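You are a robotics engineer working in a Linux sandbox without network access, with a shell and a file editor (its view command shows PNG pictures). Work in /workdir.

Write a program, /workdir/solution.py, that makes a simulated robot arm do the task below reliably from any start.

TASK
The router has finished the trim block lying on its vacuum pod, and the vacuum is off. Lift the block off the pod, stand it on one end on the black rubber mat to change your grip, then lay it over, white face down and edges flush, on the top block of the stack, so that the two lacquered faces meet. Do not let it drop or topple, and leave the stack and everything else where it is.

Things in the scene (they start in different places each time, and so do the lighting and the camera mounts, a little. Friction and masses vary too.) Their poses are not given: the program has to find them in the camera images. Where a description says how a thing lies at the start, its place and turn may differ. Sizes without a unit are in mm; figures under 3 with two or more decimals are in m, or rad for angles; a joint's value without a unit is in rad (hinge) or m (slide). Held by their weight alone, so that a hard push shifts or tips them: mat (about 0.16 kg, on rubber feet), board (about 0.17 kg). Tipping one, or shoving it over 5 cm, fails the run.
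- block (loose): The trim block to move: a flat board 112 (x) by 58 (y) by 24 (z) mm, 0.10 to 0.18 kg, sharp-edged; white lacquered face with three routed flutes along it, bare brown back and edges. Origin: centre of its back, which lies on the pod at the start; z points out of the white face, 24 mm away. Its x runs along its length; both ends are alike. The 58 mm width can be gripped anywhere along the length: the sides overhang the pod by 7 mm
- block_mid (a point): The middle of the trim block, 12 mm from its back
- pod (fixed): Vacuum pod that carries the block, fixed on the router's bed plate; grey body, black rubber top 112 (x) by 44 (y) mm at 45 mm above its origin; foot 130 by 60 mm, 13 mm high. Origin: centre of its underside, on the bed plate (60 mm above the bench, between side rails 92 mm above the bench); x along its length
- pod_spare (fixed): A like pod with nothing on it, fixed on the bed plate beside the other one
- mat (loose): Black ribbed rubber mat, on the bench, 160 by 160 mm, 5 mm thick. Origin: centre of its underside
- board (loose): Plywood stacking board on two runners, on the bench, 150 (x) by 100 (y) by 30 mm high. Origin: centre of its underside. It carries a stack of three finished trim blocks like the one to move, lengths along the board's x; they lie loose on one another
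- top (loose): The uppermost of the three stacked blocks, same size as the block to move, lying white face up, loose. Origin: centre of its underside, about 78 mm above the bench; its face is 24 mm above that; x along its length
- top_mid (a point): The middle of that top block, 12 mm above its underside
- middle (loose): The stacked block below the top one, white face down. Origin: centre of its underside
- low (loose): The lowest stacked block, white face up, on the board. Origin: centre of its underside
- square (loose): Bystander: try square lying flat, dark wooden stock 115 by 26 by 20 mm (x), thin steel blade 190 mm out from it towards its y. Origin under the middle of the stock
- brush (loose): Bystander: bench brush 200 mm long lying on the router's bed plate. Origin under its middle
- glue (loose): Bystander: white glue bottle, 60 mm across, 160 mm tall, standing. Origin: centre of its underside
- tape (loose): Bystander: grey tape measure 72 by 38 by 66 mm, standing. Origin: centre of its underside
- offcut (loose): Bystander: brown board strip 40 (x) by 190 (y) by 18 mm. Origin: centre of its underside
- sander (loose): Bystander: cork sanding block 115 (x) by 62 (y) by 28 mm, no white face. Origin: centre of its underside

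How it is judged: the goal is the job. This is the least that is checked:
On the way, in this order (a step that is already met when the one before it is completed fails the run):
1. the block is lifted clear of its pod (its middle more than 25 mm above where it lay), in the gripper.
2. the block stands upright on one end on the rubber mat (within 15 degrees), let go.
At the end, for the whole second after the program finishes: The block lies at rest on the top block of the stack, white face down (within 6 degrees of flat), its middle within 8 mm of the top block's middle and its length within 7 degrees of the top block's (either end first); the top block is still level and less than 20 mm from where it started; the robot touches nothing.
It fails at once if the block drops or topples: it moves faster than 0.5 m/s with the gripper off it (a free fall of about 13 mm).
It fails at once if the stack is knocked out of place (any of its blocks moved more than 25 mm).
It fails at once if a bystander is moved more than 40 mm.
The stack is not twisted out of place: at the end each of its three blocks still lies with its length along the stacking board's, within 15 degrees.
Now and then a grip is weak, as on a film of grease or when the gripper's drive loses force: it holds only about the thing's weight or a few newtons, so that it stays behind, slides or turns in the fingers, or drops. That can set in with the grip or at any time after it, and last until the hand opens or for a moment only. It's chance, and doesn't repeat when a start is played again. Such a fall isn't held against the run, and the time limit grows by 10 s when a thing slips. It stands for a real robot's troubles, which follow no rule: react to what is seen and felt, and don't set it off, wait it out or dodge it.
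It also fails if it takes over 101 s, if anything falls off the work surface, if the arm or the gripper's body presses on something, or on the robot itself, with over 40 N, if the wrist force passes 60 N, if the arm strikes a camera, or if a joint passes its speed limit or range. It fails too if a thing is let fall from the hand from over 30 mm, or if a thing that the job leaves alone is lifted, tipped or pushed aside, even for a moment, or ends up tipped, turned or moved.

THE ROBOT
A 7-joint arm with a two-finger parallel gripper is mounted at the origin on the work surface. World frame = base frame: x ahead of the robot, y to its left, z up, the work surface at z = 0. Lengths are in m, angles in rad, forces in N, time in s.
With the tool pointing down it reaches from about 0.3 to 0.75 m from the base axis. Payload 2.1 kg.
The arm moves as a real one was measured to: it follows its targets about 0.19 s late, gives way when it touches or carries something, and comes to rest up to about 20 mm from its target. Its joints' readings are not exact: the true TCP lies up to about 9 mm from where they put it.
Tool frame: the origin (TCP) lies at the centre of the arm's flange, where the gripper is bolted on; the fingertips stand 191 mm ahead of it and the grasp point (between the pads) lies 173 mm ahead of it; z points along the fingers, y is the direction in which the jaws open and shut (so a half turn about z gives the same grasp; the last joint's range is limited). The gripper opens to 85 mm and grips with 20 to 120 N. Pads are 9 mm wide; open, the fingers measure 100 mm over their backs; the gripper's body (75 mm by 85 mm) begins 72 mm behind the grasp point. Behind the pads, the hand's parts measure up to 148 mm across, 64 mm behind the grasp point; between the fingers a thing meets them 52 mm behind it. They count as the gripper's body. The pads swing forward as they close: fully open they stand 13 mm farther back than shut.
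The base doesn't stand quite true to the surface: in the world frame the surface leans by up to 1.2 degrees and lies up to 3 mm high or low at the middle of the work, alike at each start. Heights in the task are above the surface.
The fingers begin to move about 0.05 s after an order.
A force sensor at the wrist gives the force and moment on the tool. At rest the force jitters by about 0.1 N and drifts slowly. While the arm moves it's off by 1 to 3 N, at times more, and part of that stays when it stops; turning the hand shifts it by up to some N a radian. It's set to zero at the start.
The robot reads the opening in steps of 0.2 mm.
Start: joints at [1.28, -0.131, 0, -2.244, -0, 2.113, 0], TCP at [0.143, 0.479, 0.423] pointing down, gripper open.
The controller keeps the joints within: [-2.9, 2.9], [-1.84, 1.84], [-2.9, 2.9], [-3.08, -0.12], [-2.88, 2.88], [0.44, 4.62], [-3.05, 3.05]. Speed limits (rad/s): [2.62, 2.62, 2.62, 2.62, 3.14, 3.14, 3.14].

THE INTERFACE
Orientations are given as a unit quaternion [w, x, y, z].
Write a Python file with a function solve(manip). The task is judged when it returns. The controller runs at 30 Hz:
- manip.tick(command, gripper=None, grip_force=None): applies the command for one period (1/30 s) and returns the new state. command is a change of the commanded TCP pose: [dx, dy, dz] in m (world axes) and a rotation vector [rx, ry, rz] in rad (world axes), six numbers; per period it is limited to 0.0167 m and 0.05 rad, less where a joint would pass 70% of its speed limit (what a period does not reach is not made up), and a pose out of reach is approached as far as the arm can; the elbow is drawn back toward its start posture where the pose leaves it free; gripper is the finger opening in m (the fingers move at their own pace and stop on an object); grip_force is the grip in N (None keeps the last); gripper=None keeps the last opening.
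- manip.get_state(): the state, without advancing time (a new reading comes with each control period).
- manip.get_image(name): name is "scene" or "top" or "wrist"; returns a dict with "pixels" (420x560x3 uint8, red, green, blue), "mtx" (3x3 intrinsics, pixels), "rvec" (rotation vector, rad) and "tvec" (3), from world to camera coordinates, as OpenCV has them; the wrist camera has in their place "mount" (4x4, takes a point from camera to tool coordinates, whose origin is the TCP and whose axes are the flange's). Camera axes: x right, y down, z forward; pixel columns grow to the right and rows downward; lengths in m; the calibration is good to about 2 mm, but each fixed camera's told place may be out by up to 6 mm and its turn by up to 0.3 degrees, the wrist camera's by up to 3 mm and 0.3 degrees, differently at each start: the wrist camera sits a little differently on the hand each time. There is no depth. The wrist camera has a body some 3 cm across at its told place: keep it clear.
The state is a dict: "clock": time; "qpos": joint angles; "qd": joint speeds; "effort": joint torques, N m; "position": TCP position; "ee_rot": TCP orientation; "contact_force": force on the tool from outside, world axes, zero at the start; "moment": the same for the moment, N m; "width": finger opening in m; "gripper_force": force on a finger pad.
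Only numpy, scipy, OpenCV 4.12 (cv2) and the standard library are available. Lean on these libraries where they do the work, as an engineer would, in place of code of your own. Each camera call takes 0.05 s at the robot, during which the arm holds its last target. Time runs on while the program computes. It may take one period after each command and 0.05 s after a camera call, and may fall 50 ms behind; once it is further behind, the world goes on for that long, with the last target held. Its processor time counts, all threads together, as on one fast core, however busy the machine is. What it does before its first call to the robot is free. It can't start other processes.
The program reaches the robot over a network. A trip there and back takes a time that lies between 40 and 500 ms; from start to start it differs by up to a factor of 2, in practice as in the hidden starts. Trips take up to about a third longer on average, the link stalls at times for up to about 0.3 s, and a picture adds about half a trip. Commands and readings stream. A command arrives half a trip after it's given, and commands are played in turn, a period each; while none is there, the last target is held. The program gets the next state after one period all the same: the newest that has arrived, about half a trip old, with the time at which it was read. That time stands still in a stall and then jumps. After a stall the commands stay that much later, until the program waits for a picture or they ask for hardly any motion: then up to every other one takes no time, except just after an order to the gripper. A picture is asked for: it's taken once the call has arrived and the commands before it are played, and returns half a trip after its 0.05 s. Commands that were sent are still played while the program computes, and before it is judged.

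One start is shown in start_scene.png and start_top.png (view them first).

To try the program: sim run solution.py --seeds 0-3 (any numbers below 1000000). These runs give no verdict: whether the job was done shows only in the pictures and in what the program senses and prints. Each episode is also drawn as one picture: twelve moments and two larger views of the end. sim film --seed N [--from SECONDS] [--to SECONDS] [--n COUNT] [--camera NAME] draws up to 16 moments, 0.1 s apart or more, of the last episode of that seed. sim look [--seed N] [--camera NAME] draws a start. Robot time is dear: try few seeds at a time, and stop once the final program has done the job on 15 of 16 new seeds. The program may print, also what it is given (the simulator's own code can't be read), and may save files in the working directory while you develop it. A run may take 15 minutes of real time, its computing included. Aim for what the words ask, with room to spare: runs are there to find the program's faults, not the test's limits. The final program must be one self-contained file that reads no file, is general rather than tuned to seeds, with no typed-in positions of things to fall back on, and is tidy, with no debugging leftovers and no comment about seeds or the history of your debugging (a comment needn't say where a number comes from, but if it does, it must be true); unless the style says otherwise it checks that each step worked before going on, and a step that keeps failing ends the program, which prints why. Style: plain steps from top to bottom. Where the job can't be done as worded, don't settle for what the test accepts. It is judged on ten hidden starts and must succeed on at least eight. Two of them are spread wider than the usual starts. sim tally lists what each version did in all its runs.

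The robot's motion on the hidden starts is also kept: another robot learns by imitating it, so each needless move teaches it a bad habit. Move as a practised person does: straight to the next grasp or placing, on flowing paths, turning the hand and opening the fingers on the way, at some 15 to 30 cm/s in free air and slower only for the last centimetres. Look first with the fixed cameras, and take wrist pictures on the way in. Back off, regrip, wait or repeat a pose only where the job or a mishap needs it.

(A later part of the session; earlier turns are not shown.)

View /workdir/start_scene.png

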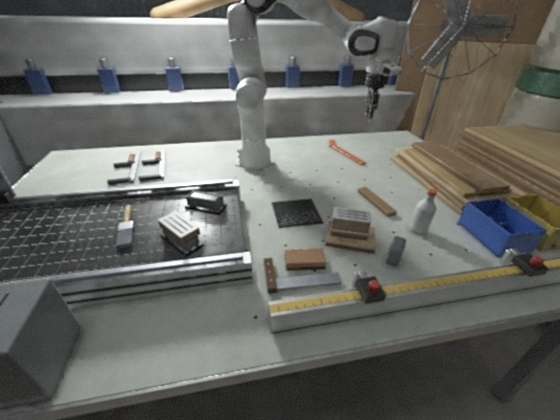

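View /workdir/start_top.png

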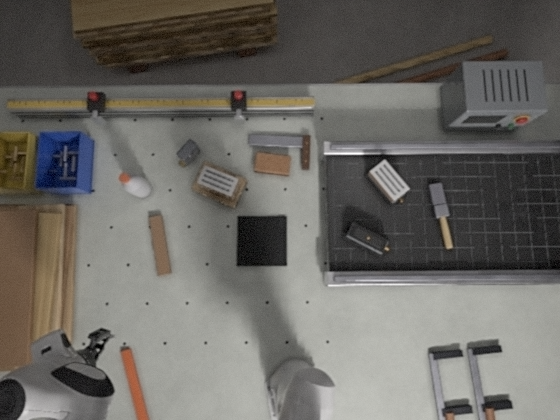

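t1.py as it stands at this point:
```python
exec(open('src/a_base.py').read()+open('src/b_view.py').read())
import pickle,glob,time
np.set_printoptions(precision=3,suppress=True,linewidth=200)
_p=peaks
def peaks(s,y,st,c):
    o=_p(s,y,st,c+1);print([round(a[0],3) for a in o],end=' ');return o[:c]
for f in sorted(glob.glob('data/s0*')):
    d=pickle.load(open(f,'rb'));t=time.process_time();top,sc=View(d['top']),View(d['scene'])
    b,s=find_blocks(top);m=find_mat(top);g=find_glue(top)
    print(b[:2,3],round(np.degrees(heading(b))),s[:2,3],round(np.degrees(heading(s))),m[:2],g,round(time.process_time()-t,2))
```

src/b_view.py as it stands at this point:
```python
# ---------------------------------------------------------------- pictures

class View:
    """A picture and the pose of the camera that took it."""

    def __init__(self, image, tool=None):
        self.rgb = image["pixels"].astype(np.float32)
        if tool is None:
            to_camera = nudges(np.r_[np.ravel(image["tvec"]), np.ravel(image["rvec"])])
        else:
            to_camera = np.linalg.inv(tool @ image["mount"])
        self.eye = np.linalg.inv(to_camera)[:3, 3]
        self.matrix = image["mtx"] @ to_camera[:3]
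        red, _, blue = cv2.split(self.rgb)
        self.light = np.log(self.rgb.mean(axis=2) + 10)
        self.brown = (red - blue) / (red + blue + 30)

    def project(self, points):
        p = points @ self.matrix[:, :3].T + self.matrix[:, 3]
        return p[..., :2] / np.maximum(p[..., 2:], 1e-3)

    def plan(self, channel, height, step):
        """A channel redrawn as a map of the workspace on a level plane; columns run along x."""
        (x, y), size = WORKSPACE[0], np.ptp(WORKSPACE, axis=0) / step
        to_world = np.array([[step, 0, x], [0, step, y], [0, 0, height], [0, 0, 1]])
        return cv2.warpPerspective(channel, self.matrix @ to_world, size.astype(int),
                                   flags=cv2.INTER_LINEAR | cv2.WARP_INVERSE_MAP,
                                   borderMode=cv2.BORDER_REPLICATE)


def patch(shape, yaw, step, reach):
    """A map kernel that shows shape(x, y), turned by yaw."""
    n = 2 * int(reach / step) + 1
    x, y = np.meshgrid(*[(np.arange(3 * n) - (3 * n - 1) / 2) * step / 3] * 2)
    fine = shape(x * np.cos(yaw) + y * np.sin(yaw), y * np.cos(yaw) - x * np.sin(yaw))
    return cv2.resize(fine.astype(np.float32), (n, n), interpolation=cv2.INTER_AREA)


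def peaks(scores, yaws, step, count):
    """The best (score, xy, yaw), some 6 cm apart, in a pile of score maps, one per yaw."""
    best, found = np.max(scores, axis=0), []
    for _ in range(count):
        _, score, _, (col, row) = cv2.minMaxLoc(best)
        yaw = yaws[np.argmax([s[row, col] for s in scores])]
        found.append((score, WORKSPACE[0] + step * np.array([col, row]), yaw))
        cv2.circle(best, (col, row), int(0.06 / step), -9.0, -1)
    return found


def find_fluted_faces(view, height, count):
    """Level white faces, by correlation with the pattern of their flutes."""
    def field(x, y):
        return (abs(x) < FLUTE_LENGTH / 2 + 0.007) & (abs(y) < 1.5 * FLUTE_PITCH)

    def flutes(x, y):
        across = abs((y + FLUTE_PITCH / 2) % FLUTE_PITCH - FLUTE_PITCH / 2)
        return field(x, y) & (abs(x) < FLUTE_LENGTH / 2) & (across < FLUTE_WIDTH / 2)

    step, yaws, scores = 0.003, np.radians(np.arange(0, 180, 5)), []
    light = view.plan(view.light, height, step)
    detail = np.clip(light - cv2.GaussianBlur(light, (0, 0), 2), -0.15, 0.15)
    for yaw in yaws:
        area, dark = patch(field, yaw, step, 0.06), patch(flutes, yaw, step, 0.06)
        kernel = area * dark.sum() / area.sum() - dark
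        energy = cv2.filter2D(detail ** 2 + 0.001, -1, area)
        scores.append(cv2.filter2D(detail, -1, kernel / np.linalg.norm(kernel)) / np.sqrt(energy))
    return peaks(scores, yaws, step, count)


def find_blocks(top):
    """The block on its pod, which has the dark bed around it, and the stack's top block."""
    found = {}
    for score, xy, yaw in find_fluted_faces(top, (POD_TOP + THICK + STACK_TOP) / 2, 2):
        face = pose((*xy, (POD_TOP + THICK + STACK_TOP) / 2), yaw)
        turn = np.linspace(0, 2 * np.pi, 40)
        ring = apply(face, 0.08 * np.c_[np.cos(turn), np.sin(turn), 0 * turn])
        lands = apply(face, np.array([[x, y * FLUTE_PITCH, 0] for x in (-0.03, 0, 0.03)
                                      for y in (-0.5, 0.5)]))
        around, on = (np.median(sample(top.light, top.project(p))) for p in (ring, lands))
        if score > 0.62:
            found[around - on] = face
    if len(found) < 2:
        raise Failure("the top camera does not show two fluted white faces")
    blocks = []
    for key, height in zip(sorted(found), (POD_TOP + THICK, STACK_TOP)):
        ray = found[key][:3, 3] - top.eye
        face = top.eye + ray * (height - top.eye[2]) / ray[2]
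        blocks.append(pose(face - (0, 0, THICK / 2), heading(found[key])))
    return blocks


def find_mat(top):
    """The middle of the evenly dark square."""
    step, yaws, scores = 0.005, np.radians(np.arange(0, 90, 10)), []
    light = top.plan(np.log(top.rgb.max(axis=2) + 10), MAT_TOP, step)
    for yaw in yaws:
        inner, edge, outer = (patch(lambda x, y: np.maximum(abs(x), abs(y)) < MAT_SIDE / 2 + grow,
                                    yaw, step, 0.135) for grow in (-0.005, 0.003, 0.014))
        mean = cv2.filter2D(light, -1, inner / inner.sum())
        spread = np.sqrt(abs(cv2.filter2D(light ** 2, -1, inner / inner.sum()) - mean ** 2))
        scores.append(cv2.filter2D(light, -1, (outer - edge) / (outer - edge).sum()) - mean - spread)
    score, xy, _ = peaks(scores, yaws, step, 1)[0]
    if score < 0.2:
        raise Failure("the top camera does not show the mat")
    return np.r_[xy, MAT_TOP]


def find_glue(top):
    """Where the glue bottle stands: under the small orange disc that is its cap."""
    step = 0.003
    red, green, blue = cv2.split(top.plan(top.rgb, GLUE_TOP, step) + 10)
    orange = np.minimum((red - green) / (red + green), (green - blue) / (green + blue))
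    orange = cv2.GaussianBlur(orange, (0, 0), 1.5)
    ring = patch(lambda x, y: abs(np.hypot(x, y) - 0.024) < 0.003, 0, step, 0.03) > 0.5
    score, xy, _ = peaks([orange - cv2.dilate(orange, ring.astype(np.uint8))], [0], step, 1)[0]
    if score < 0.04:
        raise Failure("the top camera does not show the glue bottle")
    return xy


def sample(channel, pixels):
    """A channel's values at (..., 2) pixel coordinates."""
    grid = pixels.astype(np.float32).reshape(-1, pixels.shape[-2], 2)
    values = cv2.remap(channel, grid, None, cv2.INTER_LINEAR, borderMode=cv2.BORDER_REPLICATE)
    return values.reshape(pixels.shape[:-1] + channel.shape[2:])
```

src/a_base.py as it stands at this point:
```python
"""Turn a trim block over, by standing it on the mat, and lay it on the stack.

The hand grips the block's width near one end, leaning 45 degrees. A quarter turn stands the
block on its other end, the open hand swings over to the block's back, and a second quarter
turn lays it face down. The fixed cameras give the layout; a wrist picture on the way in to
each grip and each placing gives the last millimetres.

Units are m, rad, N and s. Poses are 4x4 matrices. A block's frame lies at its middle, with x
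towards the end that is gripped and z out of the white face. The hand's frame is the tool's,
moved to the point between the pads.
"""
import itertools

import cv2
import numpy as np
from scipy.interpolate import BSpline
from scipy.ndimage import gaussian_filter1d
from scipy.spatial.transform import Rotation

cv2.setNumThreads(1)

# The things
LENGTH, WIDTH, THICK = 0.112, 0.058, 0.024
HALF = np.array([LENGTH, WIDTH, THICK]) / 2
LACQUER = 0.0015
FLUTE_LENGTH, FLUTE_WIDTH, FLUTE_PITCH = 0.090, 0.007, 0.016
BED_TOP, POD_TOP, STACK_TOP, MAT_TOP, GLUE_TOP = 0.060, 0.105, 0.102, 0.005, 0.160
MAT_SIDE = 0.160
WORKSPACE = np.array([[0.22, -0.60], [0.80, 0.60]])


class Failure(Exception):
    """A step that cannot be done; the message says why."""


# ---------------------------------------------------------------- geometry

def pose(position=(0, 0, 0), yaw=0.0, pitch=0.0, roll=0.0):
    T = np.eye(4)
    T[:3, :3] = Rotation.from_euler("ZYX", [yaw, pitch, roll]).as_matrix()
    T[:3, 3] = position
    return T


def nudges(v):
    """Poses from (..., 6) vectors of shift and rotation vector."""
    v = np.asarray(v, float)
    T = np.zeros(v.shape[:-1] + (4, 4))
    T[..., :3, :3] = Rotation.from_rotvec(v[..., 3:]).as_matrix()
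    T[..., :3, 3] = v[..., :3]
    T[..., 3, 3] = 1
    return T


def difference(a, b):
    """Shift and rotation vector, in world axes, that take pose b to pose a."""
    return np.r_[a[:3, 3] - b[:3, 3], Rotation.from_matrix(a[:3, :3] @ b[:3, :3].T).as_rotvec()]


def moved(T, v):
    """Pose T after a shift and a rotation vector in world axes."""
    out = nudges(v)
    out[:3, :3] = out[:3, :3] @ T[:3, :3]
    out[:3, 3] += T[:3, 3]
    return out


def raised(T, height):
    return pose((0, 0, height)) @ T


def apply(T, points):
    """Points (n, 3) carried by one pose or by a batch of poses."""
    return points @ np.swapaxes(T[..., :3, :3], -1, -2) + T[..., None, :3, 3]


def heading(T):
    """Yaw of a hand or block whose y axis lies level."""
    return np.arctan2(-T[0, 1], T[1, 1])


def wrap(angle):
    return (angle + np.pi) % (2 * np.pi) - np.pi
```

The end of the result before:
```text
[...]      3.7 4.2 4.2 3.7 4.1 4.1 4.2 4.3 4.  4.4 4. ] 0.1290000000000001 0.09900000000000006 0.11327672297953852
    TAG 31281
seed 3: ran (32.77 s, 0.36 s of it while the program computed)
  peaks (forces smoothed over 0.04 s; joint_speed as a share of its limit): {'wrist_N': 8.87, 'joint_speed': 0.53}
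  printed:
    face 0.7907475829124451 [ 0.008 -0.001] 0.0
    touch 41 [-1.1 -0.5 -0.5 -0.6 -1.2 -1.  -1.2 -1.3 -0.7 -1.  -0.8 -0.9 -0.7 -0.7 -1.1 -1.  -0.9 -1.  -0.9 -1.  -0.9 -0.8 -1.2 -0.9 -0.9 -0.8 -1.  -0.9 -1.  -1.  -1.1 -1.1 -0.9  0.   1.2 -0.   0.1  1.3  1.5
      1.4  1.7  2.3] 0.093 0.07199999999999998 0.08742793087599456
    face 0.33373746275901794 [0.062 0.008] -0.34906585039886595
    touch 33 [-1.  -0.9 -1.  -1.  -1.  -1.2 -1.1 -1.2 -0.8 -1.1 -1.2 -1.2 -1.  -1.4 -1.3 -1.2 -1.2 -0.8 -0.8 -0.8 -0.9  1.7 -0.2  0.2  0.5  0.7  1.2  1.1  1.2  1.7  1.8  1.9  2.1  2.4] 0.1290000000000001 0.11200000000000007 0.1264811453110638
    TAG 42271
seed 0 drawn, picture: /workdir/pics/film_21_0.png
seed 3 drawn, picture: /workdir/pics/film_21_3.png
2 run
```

```bash
cd /workdir; cat > showrun.py <<'E'
import sys,pickle,cv2,numpy as np
rows=[]
for tag in sys.argv[1:]:
    ev=pickle.load(open(f'data/run_{tag}.pkl','rb'))
    rows+=[e[2]['pixels'][:,:,::-1] for e in ev if e[0]=='image' and e[1]=='wrist']
rows+=[np.zeros_like(rows[0])]*(-len(rows)%3)
cv2.imwrite('a.png',np.vstack([np.hstack(rows[i:i+3]) for i in range(0,len(rows),3)]))
E
python3 showrun.py 31281 42271
```

View /workdir/a.png

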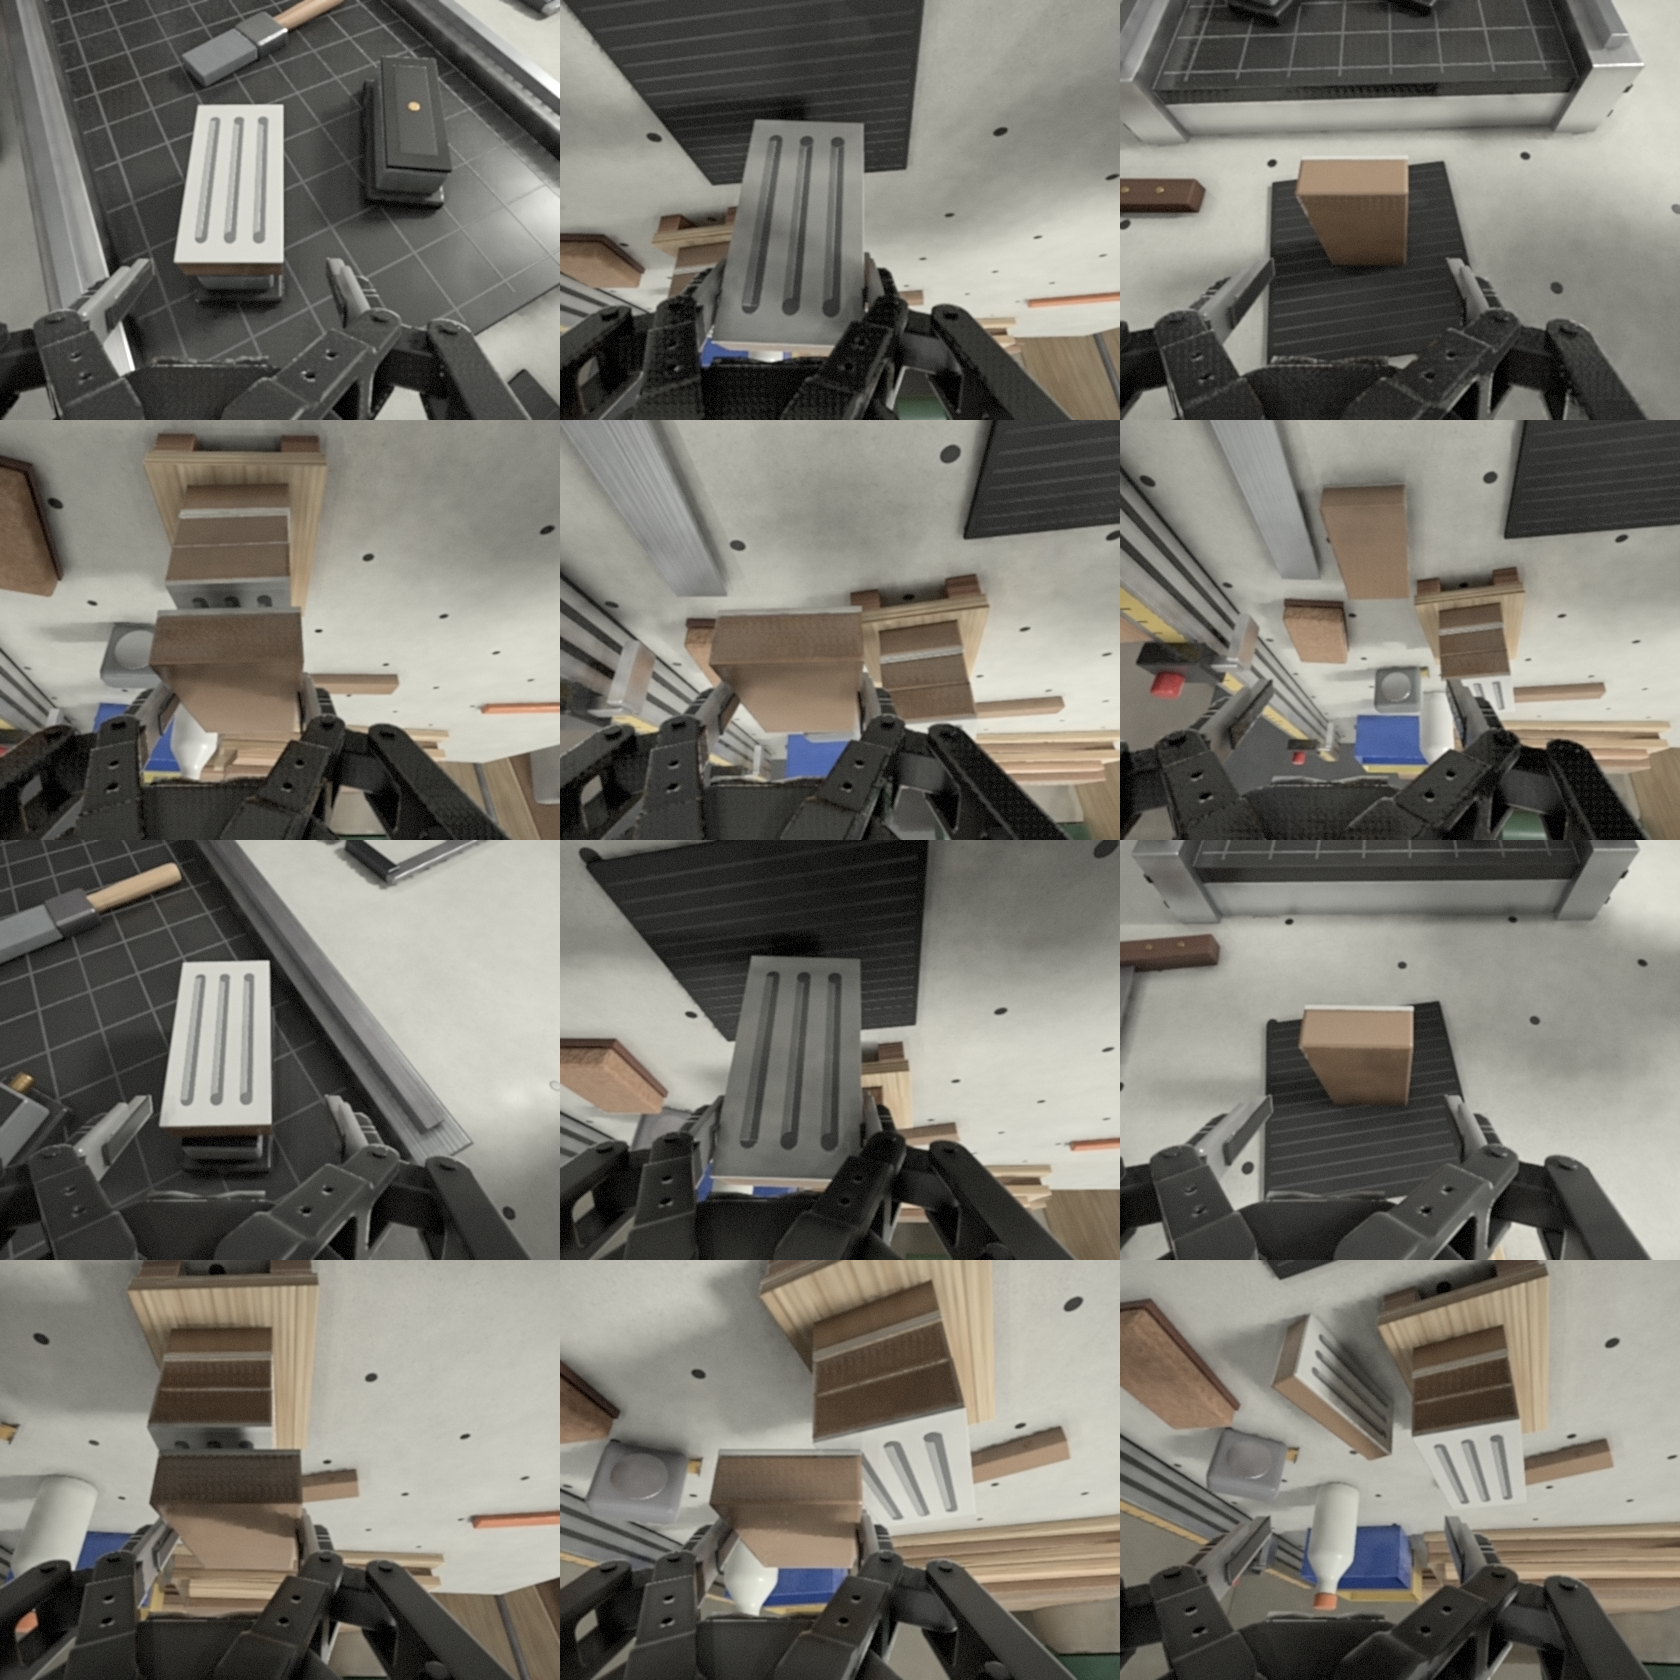

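```bash
cd /workdir; sed -i 's/^from scipy.spatial.transform/from scipy.optimize import differential_evolution, least_squares\nfrom scipy.spatial.transform/' src/a_base.py
python3 - <<'E'
s=open('src/b_view.py').read()
s=s.replace('''        self.brown = (red - blue) / (red + blue + 30)
''','''        self.brown = (red - blue) / (red + blue + 30)
        self.open = np.ones_like(self.light)
''').replace('''    def plan(self''','''    def hide(self, points):
        """Leave out the part of the picture behind these points' convex hull."""
        cv2.fillConvexPoly(self.open, cv2.convexHull(self.project(points).astype(np.int32)), 0)

    def plan(self''')
open('src/b_view.py','w').write(s)
E
cat > src/c_fit.py <<'E'
# ---------------------------------------------------------------- a block's pose from its edges

OUTLINE, LACQUER_LINE, FLUTE = range(3)


def box(half, middle=(0, 0, 0)):
    return np.array(list(itertools.product((-1, 1), repeat=3))) * half + middle


def block_edges():
    """Points on a block's edges: place, direction, way inwards, normals of both faces, kind."""
    rows = []

    def line(middle, half, count, *rest):
        for f in (2 * np.arange(count) + 1) / count - 1:
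            rows.append((middle + f * half, half / np.linalg.norm(half), *rest))

    axes = x, y, z = np.eye(3)
    for along, (i, j) in enumerate([(1, 2), (0, 2), (0, 1)]):
        for si, sj in itertools.product((-1, 1), repeat=2):
            a, b, half, count = si * axes[i], sj * axes[j], HALF * axes[along], (10, 10, 5)[along]
            line(HALF * (a + b), half, count, -a - b, (a, b), OUTLINE)
            if b[2] > 0:
                line(HALF * (a + b) - LACQUER * z, half, count, -z, (a, a), LACQUER_LINE)
    for offset, side in itertools.product((-1, 0, 1), (-1, 1)):
        middle = offset * FLUTE_PITCH * y + HALF * z
        line(middle + side * FLUTE_WIDTH / 2 * y, 0.45 * FLUTE_LENGTH * x, 5, -side * y, (z, z), FLUTE)
        line(middle + side * FLUTE_LENGTH / 2 * x, 0.001 * y, 2, -side * x, (z, z), FLUTE)
    return [np.array(column) for column in zip(*rows)]


EDGE, EDGE_ALONG, EDGE_INWARD, EDGE_FACES, EDGE_KIND = block_edges()


def edges_in(view, blocks):
    """For a batch of poses: each edge point's pixel, inward normal, visibility and brownness."""
    pixel, along, inward = (view.project(apply(blocks, EDGE + 0.001 * d))
                            for d in (0, EDGE_ALONG, EDGE_INWARD))
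    normal = (along - pixel)[..., ::-1] * (1, -1)
    normal *= (np.sign(np.einsum("...i,...i", normal, inward - pixel))
               / (np.hypot(normal[..., 0], normal[..., 1]) + 1e-9))[..., None]
    eye = apply(np.linalg.inv(blocks), view.eye[None])
    reach = np.linalg.norm(eye, axis=-1)
    first, second = ((eye[..., 0, :] @ faces.T - np.sum(faces * EDGE, axis=1)) / reach > 0.06
                     for faces in EDGE_FACES.swapaxes(0, 1))
    seen = np.where(EDGE_KIND == OUTLINE, first ^ second, first)
    seen = seen & (sample(view.open, pixel) > 0.99)
    return pixel, normal, seen, EDGE_FACES[:, 1, 2] < 0.5


def agreement(view, blocks, gap):
    """From 0 to 1 per pose: how much of the block's edges and colours the picture shows there."""
    pixel, normal, seen, brown = edges_in(view, blocks)
    colours = view.colours(gap)
    inside, outside = sample(colours, pixel + gap * normal), sample(colours, pixel - gap * normal)
    darker, browner = (outside[..., 0] - inside[..., 0]) / 0.2, (inside[..., 1] - outside[..., 1]) / 0.1
    contrast = np.choose(EDGE_KIND, [np.hypot(darker, browner), browner, darker])
    wood = np.clip((inside[..., 1] - 0.06) / 0.08, 0, 1)
    colour = np.where(brown, wood, np.where(EDGE_KIND == FLUTE, 1 - wood, 1))
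    within = np.all((pixel > 0) & (pixel < view.light.shape[::-1]), axis=-1)
    return np.sum(np.tanh(contrast) * colour * seen * within, axis=-1) / (np.sum(seen, axis=-1) + 5)


def fit_block(view, guess, spread):
    """A block's pose near guess, and how well the picture agrees with it.

    spread is how far the guess may be out: shifts and turns along the block's own axes.
    """
    spread = np.asarray(spread)

    def cost(v):
        return 0.02 * np.sum(v ** 2, axis=0) - agreement(view, guess @ nudges(v.T * spread), 2.5)

    v = differential_evolution(cost, [(-1, 1)] * 6, "randtobest1bin", maxiter=30, popsize=14, tol=0,
                               mutation=(0.4, 0.8), rng=0, x0=np.zeros(6), polish=False,
                               updating="deferred", vectorized=True).x
    for reach in (3.0, 2.0, 1.5):
        pixel, normal, seen, _ = edges_in(view, guess @ nudges(v * spread))
        offsets = np.arange(-reach - 1, reach + 1.1, 0.5)
        rgb = sample(view.rgb, pixel[:, None] + offsets[:, None] * normal[:, None])
        change = rgb[:, 4:] - rgb[:, :-4]
        strength = np.choose(EDGE_KIND[:, None], [np.linalg.norm(change, axis=2),
                                                  3 * (change[..., 0] - change[..., 2]),
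                                                  -change.sum(axis=2)])
        best = strength.max(axis=1, keepdims=True)
        weight = np.maximum(strength - 0.7 * best, 1e-6)
        found = pixel + normal * (weight @ offsets[2:-2] / weight.sum(axis=1))[:, None]
        trust = seen * np.clip((best[:, 0] - 8) / 25, 0, 1)

        def misses(v):
            at = view.project(apply(guess @ nudges(v * spread), EDGE))
            return np.r_[trust * np.sum((at - found) * normal, axis=1), 2 * v]

        v = least_squares(misses, v, loss="soft_l1", f_scale=0.5, max_nfev=6).x
    block = guess @ nudges(v * spread)
    return block, agreement(view, block, 2.5)


E
python3 - <<'E'
s=open('/workdir/src/b_view.py').read()
s=s.replace('''        self.open = np.ones_like(self.light)
''','''        self.open = np.ones_like(self.light)
        self._c={}
    def colours(self,gap):
        if gap not in self._c: self._c[gap]=cv2.GaussianBlur(cv2.merge([self.light,self.brown]),(0,0),gap*.5)
        return self._c[gap]
''')
open('/workdir/src/b_view.py','w').write(s)
E
cat > util.py <<'E'
import pickle,time,sys,glob
def wrist_views(tag):
    ev=pickle.load(open(f'data/run_{tag}.pkl','rb'));out=[]
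    for i,e in enumerate(ev):
        if e[0]=='image' and e[1]=='wrist':
            s=ev[i+1][1];T=pose(s['position']);T[:3,:3]=Rotation.from_quat(s['ee_rot'],scalar_first=True).as_matrix()
            out.append((View(e[2],T),T@HAND_IN_TOOL))
    return View([e for e in ev if e[0]=='image'][0][2]),out
def draw(v,Ts,z=3,size=(200,280),c=None):
    if c is None: c=np.mean([v.project(T[:3,3]) for T in Ts],0)
    x0=int(np.clip(c[0]-size[0]/2,0,560-size[0]));y0=int(np.clip(c[1]-size[1]/2,0,420-size[1]))
    im=cv2.resize(np.clip(v.rgb[y0:y0+size[1],x0:x0+size[0],::-1]*1.2,0,255).astype(np.uint8),None,fx=z,fy=z,interpolation=cv2.INTER_CUBIC)
    for T in Ts:
        p,n,seen,_=edges_in(v,T)
        for q,k in zip(p[seen],EDGE_KIND[seen]): cv2.circle(im,tuple((((q-(x0,y0)+.5)*z-.5)*4).astype(int)),6,[(0,255,0),(255,0,0),(0,0,255)][k],-1,cv2.LINE_AA,2)
    return im
def sheet(ims,n,f='a.png'):
    ims=ims+[np.zeros_like(ims[0])]*(-len(ims)%n);cv2.imwrite(f,np.vstack([np.hstack(ims[i:i+n]) for i in range(0,len(ims),n)]))
def rel(a,b):
    d=np.linalg.inv(a)@b;return np.r_[d[:3,3]*1e3,np.degrees(Rotation.from_matrix(d[:3,:3]).as_rotvec())].round(1)
np.set_printoptions(precision=3,suppress=True,linewidth=200)
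E
cat > t3.py <<'E'
for f in ['src/a_base','src/b_view','src/c_fit','src/d_arm','util']: exec(open(f+'.py').read())
G1=pose((.024,0,.002),pitch=np.radians(45))@FLIP
G2=pose((.024,0,-.007),pitch=np.radians(135))@FLIP
d=np.radians;ims=[];rng=np.random.default_rng(0)
def test(name,v,g,sp):
    t=time.process_time();T,s=fit_block(v,g,sp);print(name,rel(g,T),round(s,2),round(time.process_time()-t,2))
    r=np.array([np.r_[rel(T,(o:=fit_block(v,T@nudges(rng.uniform(-.7,.7,6)*sp),sp))[0]),o[1]] for _ in range(6)]);print('    max dev',abs(r[:,:6]).max(0),r[:,6].min().round(2))
    return T
for tag in (31281,42271):
    top,V=wrist_views(tag);block,stack=find_blocks(top)
    v,h=V[0];T=test('pod',v,block,[.022,.022,.012,d(2),d(2),d(6)]);ims.append(draw(v,[T]))
    v,h=V[1];T=test('held1',v,h@np.linalg.inv(G1),[.012,.005,.012,d(1.5),d(8),d(1.5)]);ims.append(draw(v,[T]))
    g=T.copy();g[2,3]=.061;v,h=V[2];T=test('stand',v,g,[.01,.018,.018,d(6),d(2),d(2)]);ims.append(draw(v,[T]))
    v,h=V[3];T=test('held2',v,h@np.linalg.inv(G2),[.012,.005,.012,d(1.5),d(8),d(1.5)]);im=draw(v,[T],c=(230,190))
    v.hide(apply(T,box(HALF+.002)));S=test('stack',v,stack,[.022,.022,.012,d(2),d(2),d(6)]);ims.append(np.maximum(im,draw(v,[S],c=(230,190))))
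sheet(ims,4)
E
python3 t3.py
```

View /workdir/a.png

```text
Traceback (most recent call last):
TypeError: fit_block.<locals>.cost() takes 1 positional argument but 15 were given

The above exception was the direct cause of the following exception:

Traceback (most recent call last):
TypeError: The map-like callable must be of the form f(func, iterable)

The above exception was the direct cause of the following exception:

Traceback (most recent call last):
  File "/workdir/t3.py", line 11, in <module>
    v,h=V[0];T=test('pod',v,block,[.022,.022,.012,d(2),d(2),d(6)]);ims.append(draw(v,[T]))
               ~~~~^^^^^^^^^^^^^^^^^^^^^^^^^^^^^^^^^^^^^^^^^^^^^^^
  File "/workdir/t3.py", line 6, in test
    t=time.process_time();T,s=fit_block(v,g,sp);print(name,rel(g,T),round(s,2),round(time.process_time()-t,2))
                              ~~~~~~~~~^^^^^^^^
  File "<string>", line 74, in fit_block
RuntimeError: The map-like callable must be of the form f(func, iterable), returning a sequence of numbers the same length as 'iterable'
```

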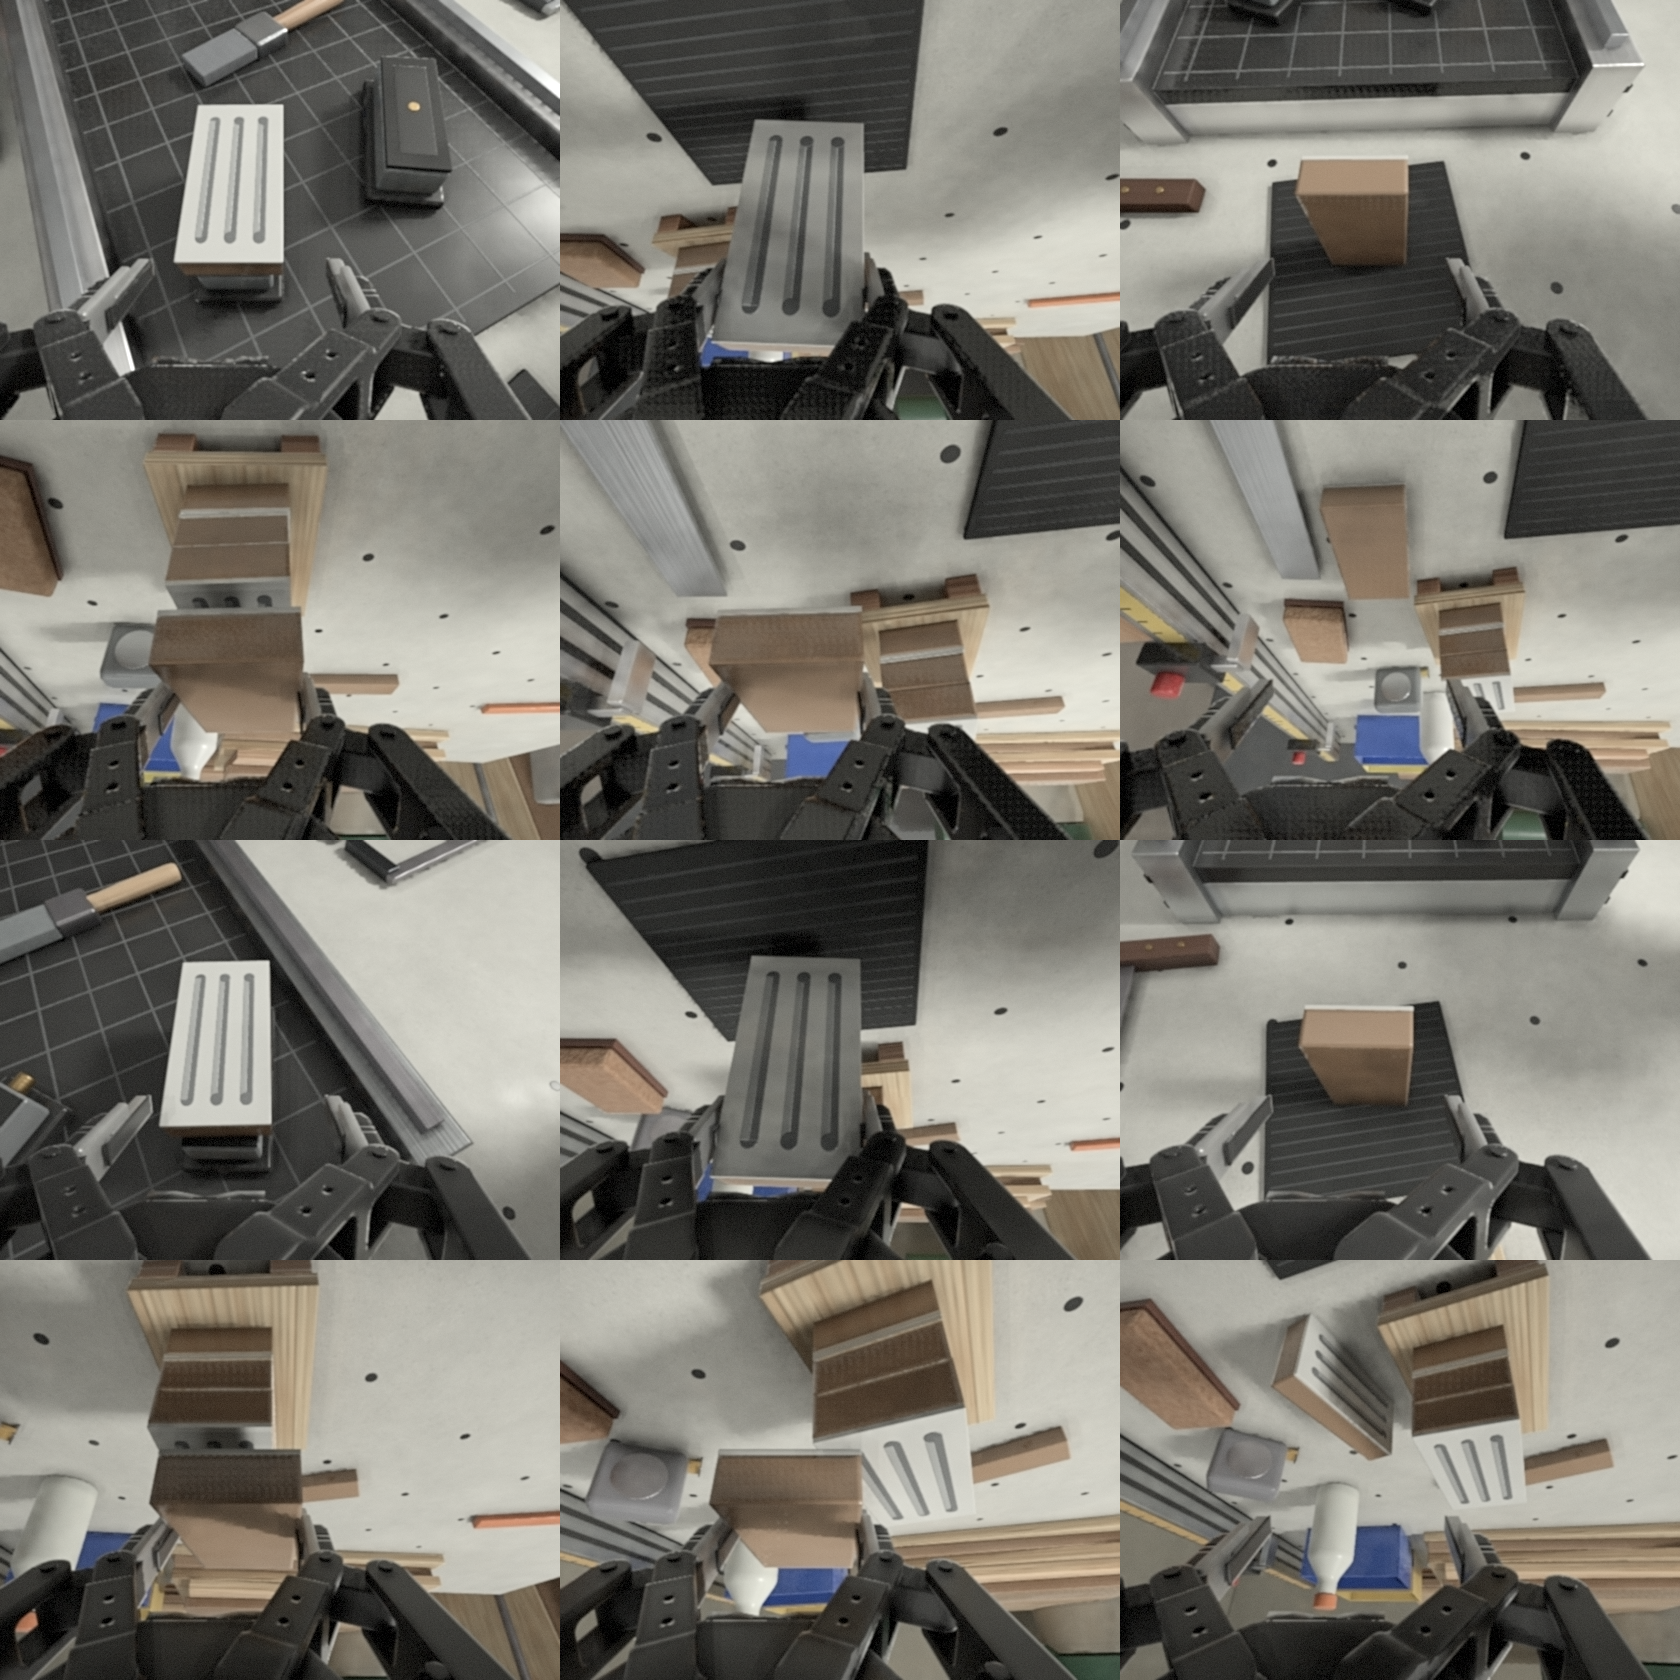

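```bash
cd /workdir; sed -i 's/, "randtobest1bin", /, strategy="randtobest1bin", /' src/c_fit.py; python3 t3.py 2>&1 | tail -30
```

```text
pod [-1.8 -5.3  9.2  0.2  1.1 -0.6] 0.78 0.13
    max dev [0.3 0.2 0.5 0.3 0.3 0.1] 0.79
held1 [ 3.1  1.8  8.3 -0.5  1.1 -1.9] 0.6 0.13
    max dev [0.2 0.2 0.4 0.6 0.3 0.1] 0.6
stand [  8.  -19.9  -3.8  -0.6  -0.4   2.7] 0.79 0.13
    max dev [0.2 0.1 0.1 0.2 0.1 0.1] 0.79
held2 [ 5.6  0.7  1.4  0.5  1.4 -1.1] 0.52 0.17
    max dev [0.9 1.  0.7 0.2 0.1 1.1] 0.52
stack [-1.2  2.1  5.8 -0.3 -1.   2.8] 0.58 0.16
    max dev [0.7 1.2 0.8 0.8 0.8 1.2] 0.57
pod [ 7.1 -6.6  8.1  0.1  1.3  0.1] 0.84 0.16
    max dev [0.2 0.1 0.4 0.3 0.3 0.1] 0.84
held1 [ 1.1  0.7  9.3 -0.5  1.  -1.5] 0.64 0.2
    max dev [4.4 0.4 2.  0.7 3.7 0.4] 0.64
stand [  8.9 -10.6 -14.7   0.1   0.2   1.2] 0.8 0.19
    max dev [0.4 0.1 0.1 0.3 0.3 0.1] 0.8
held2 [ 4.3  0.2  2.7 -0.7  2.5 -0.8] 0.54 0.13
    max dev [0.7 1.  0.3 0.5 0.1 1.1] 0.54
stack [-2.2 -5.6  4.5 -0.2 -0.3  0.3] 0.63 0.15
    max dev [0.9 1.2 2.6 1.2 3.3 1.2] 0.59
```

View /workdir/a.png

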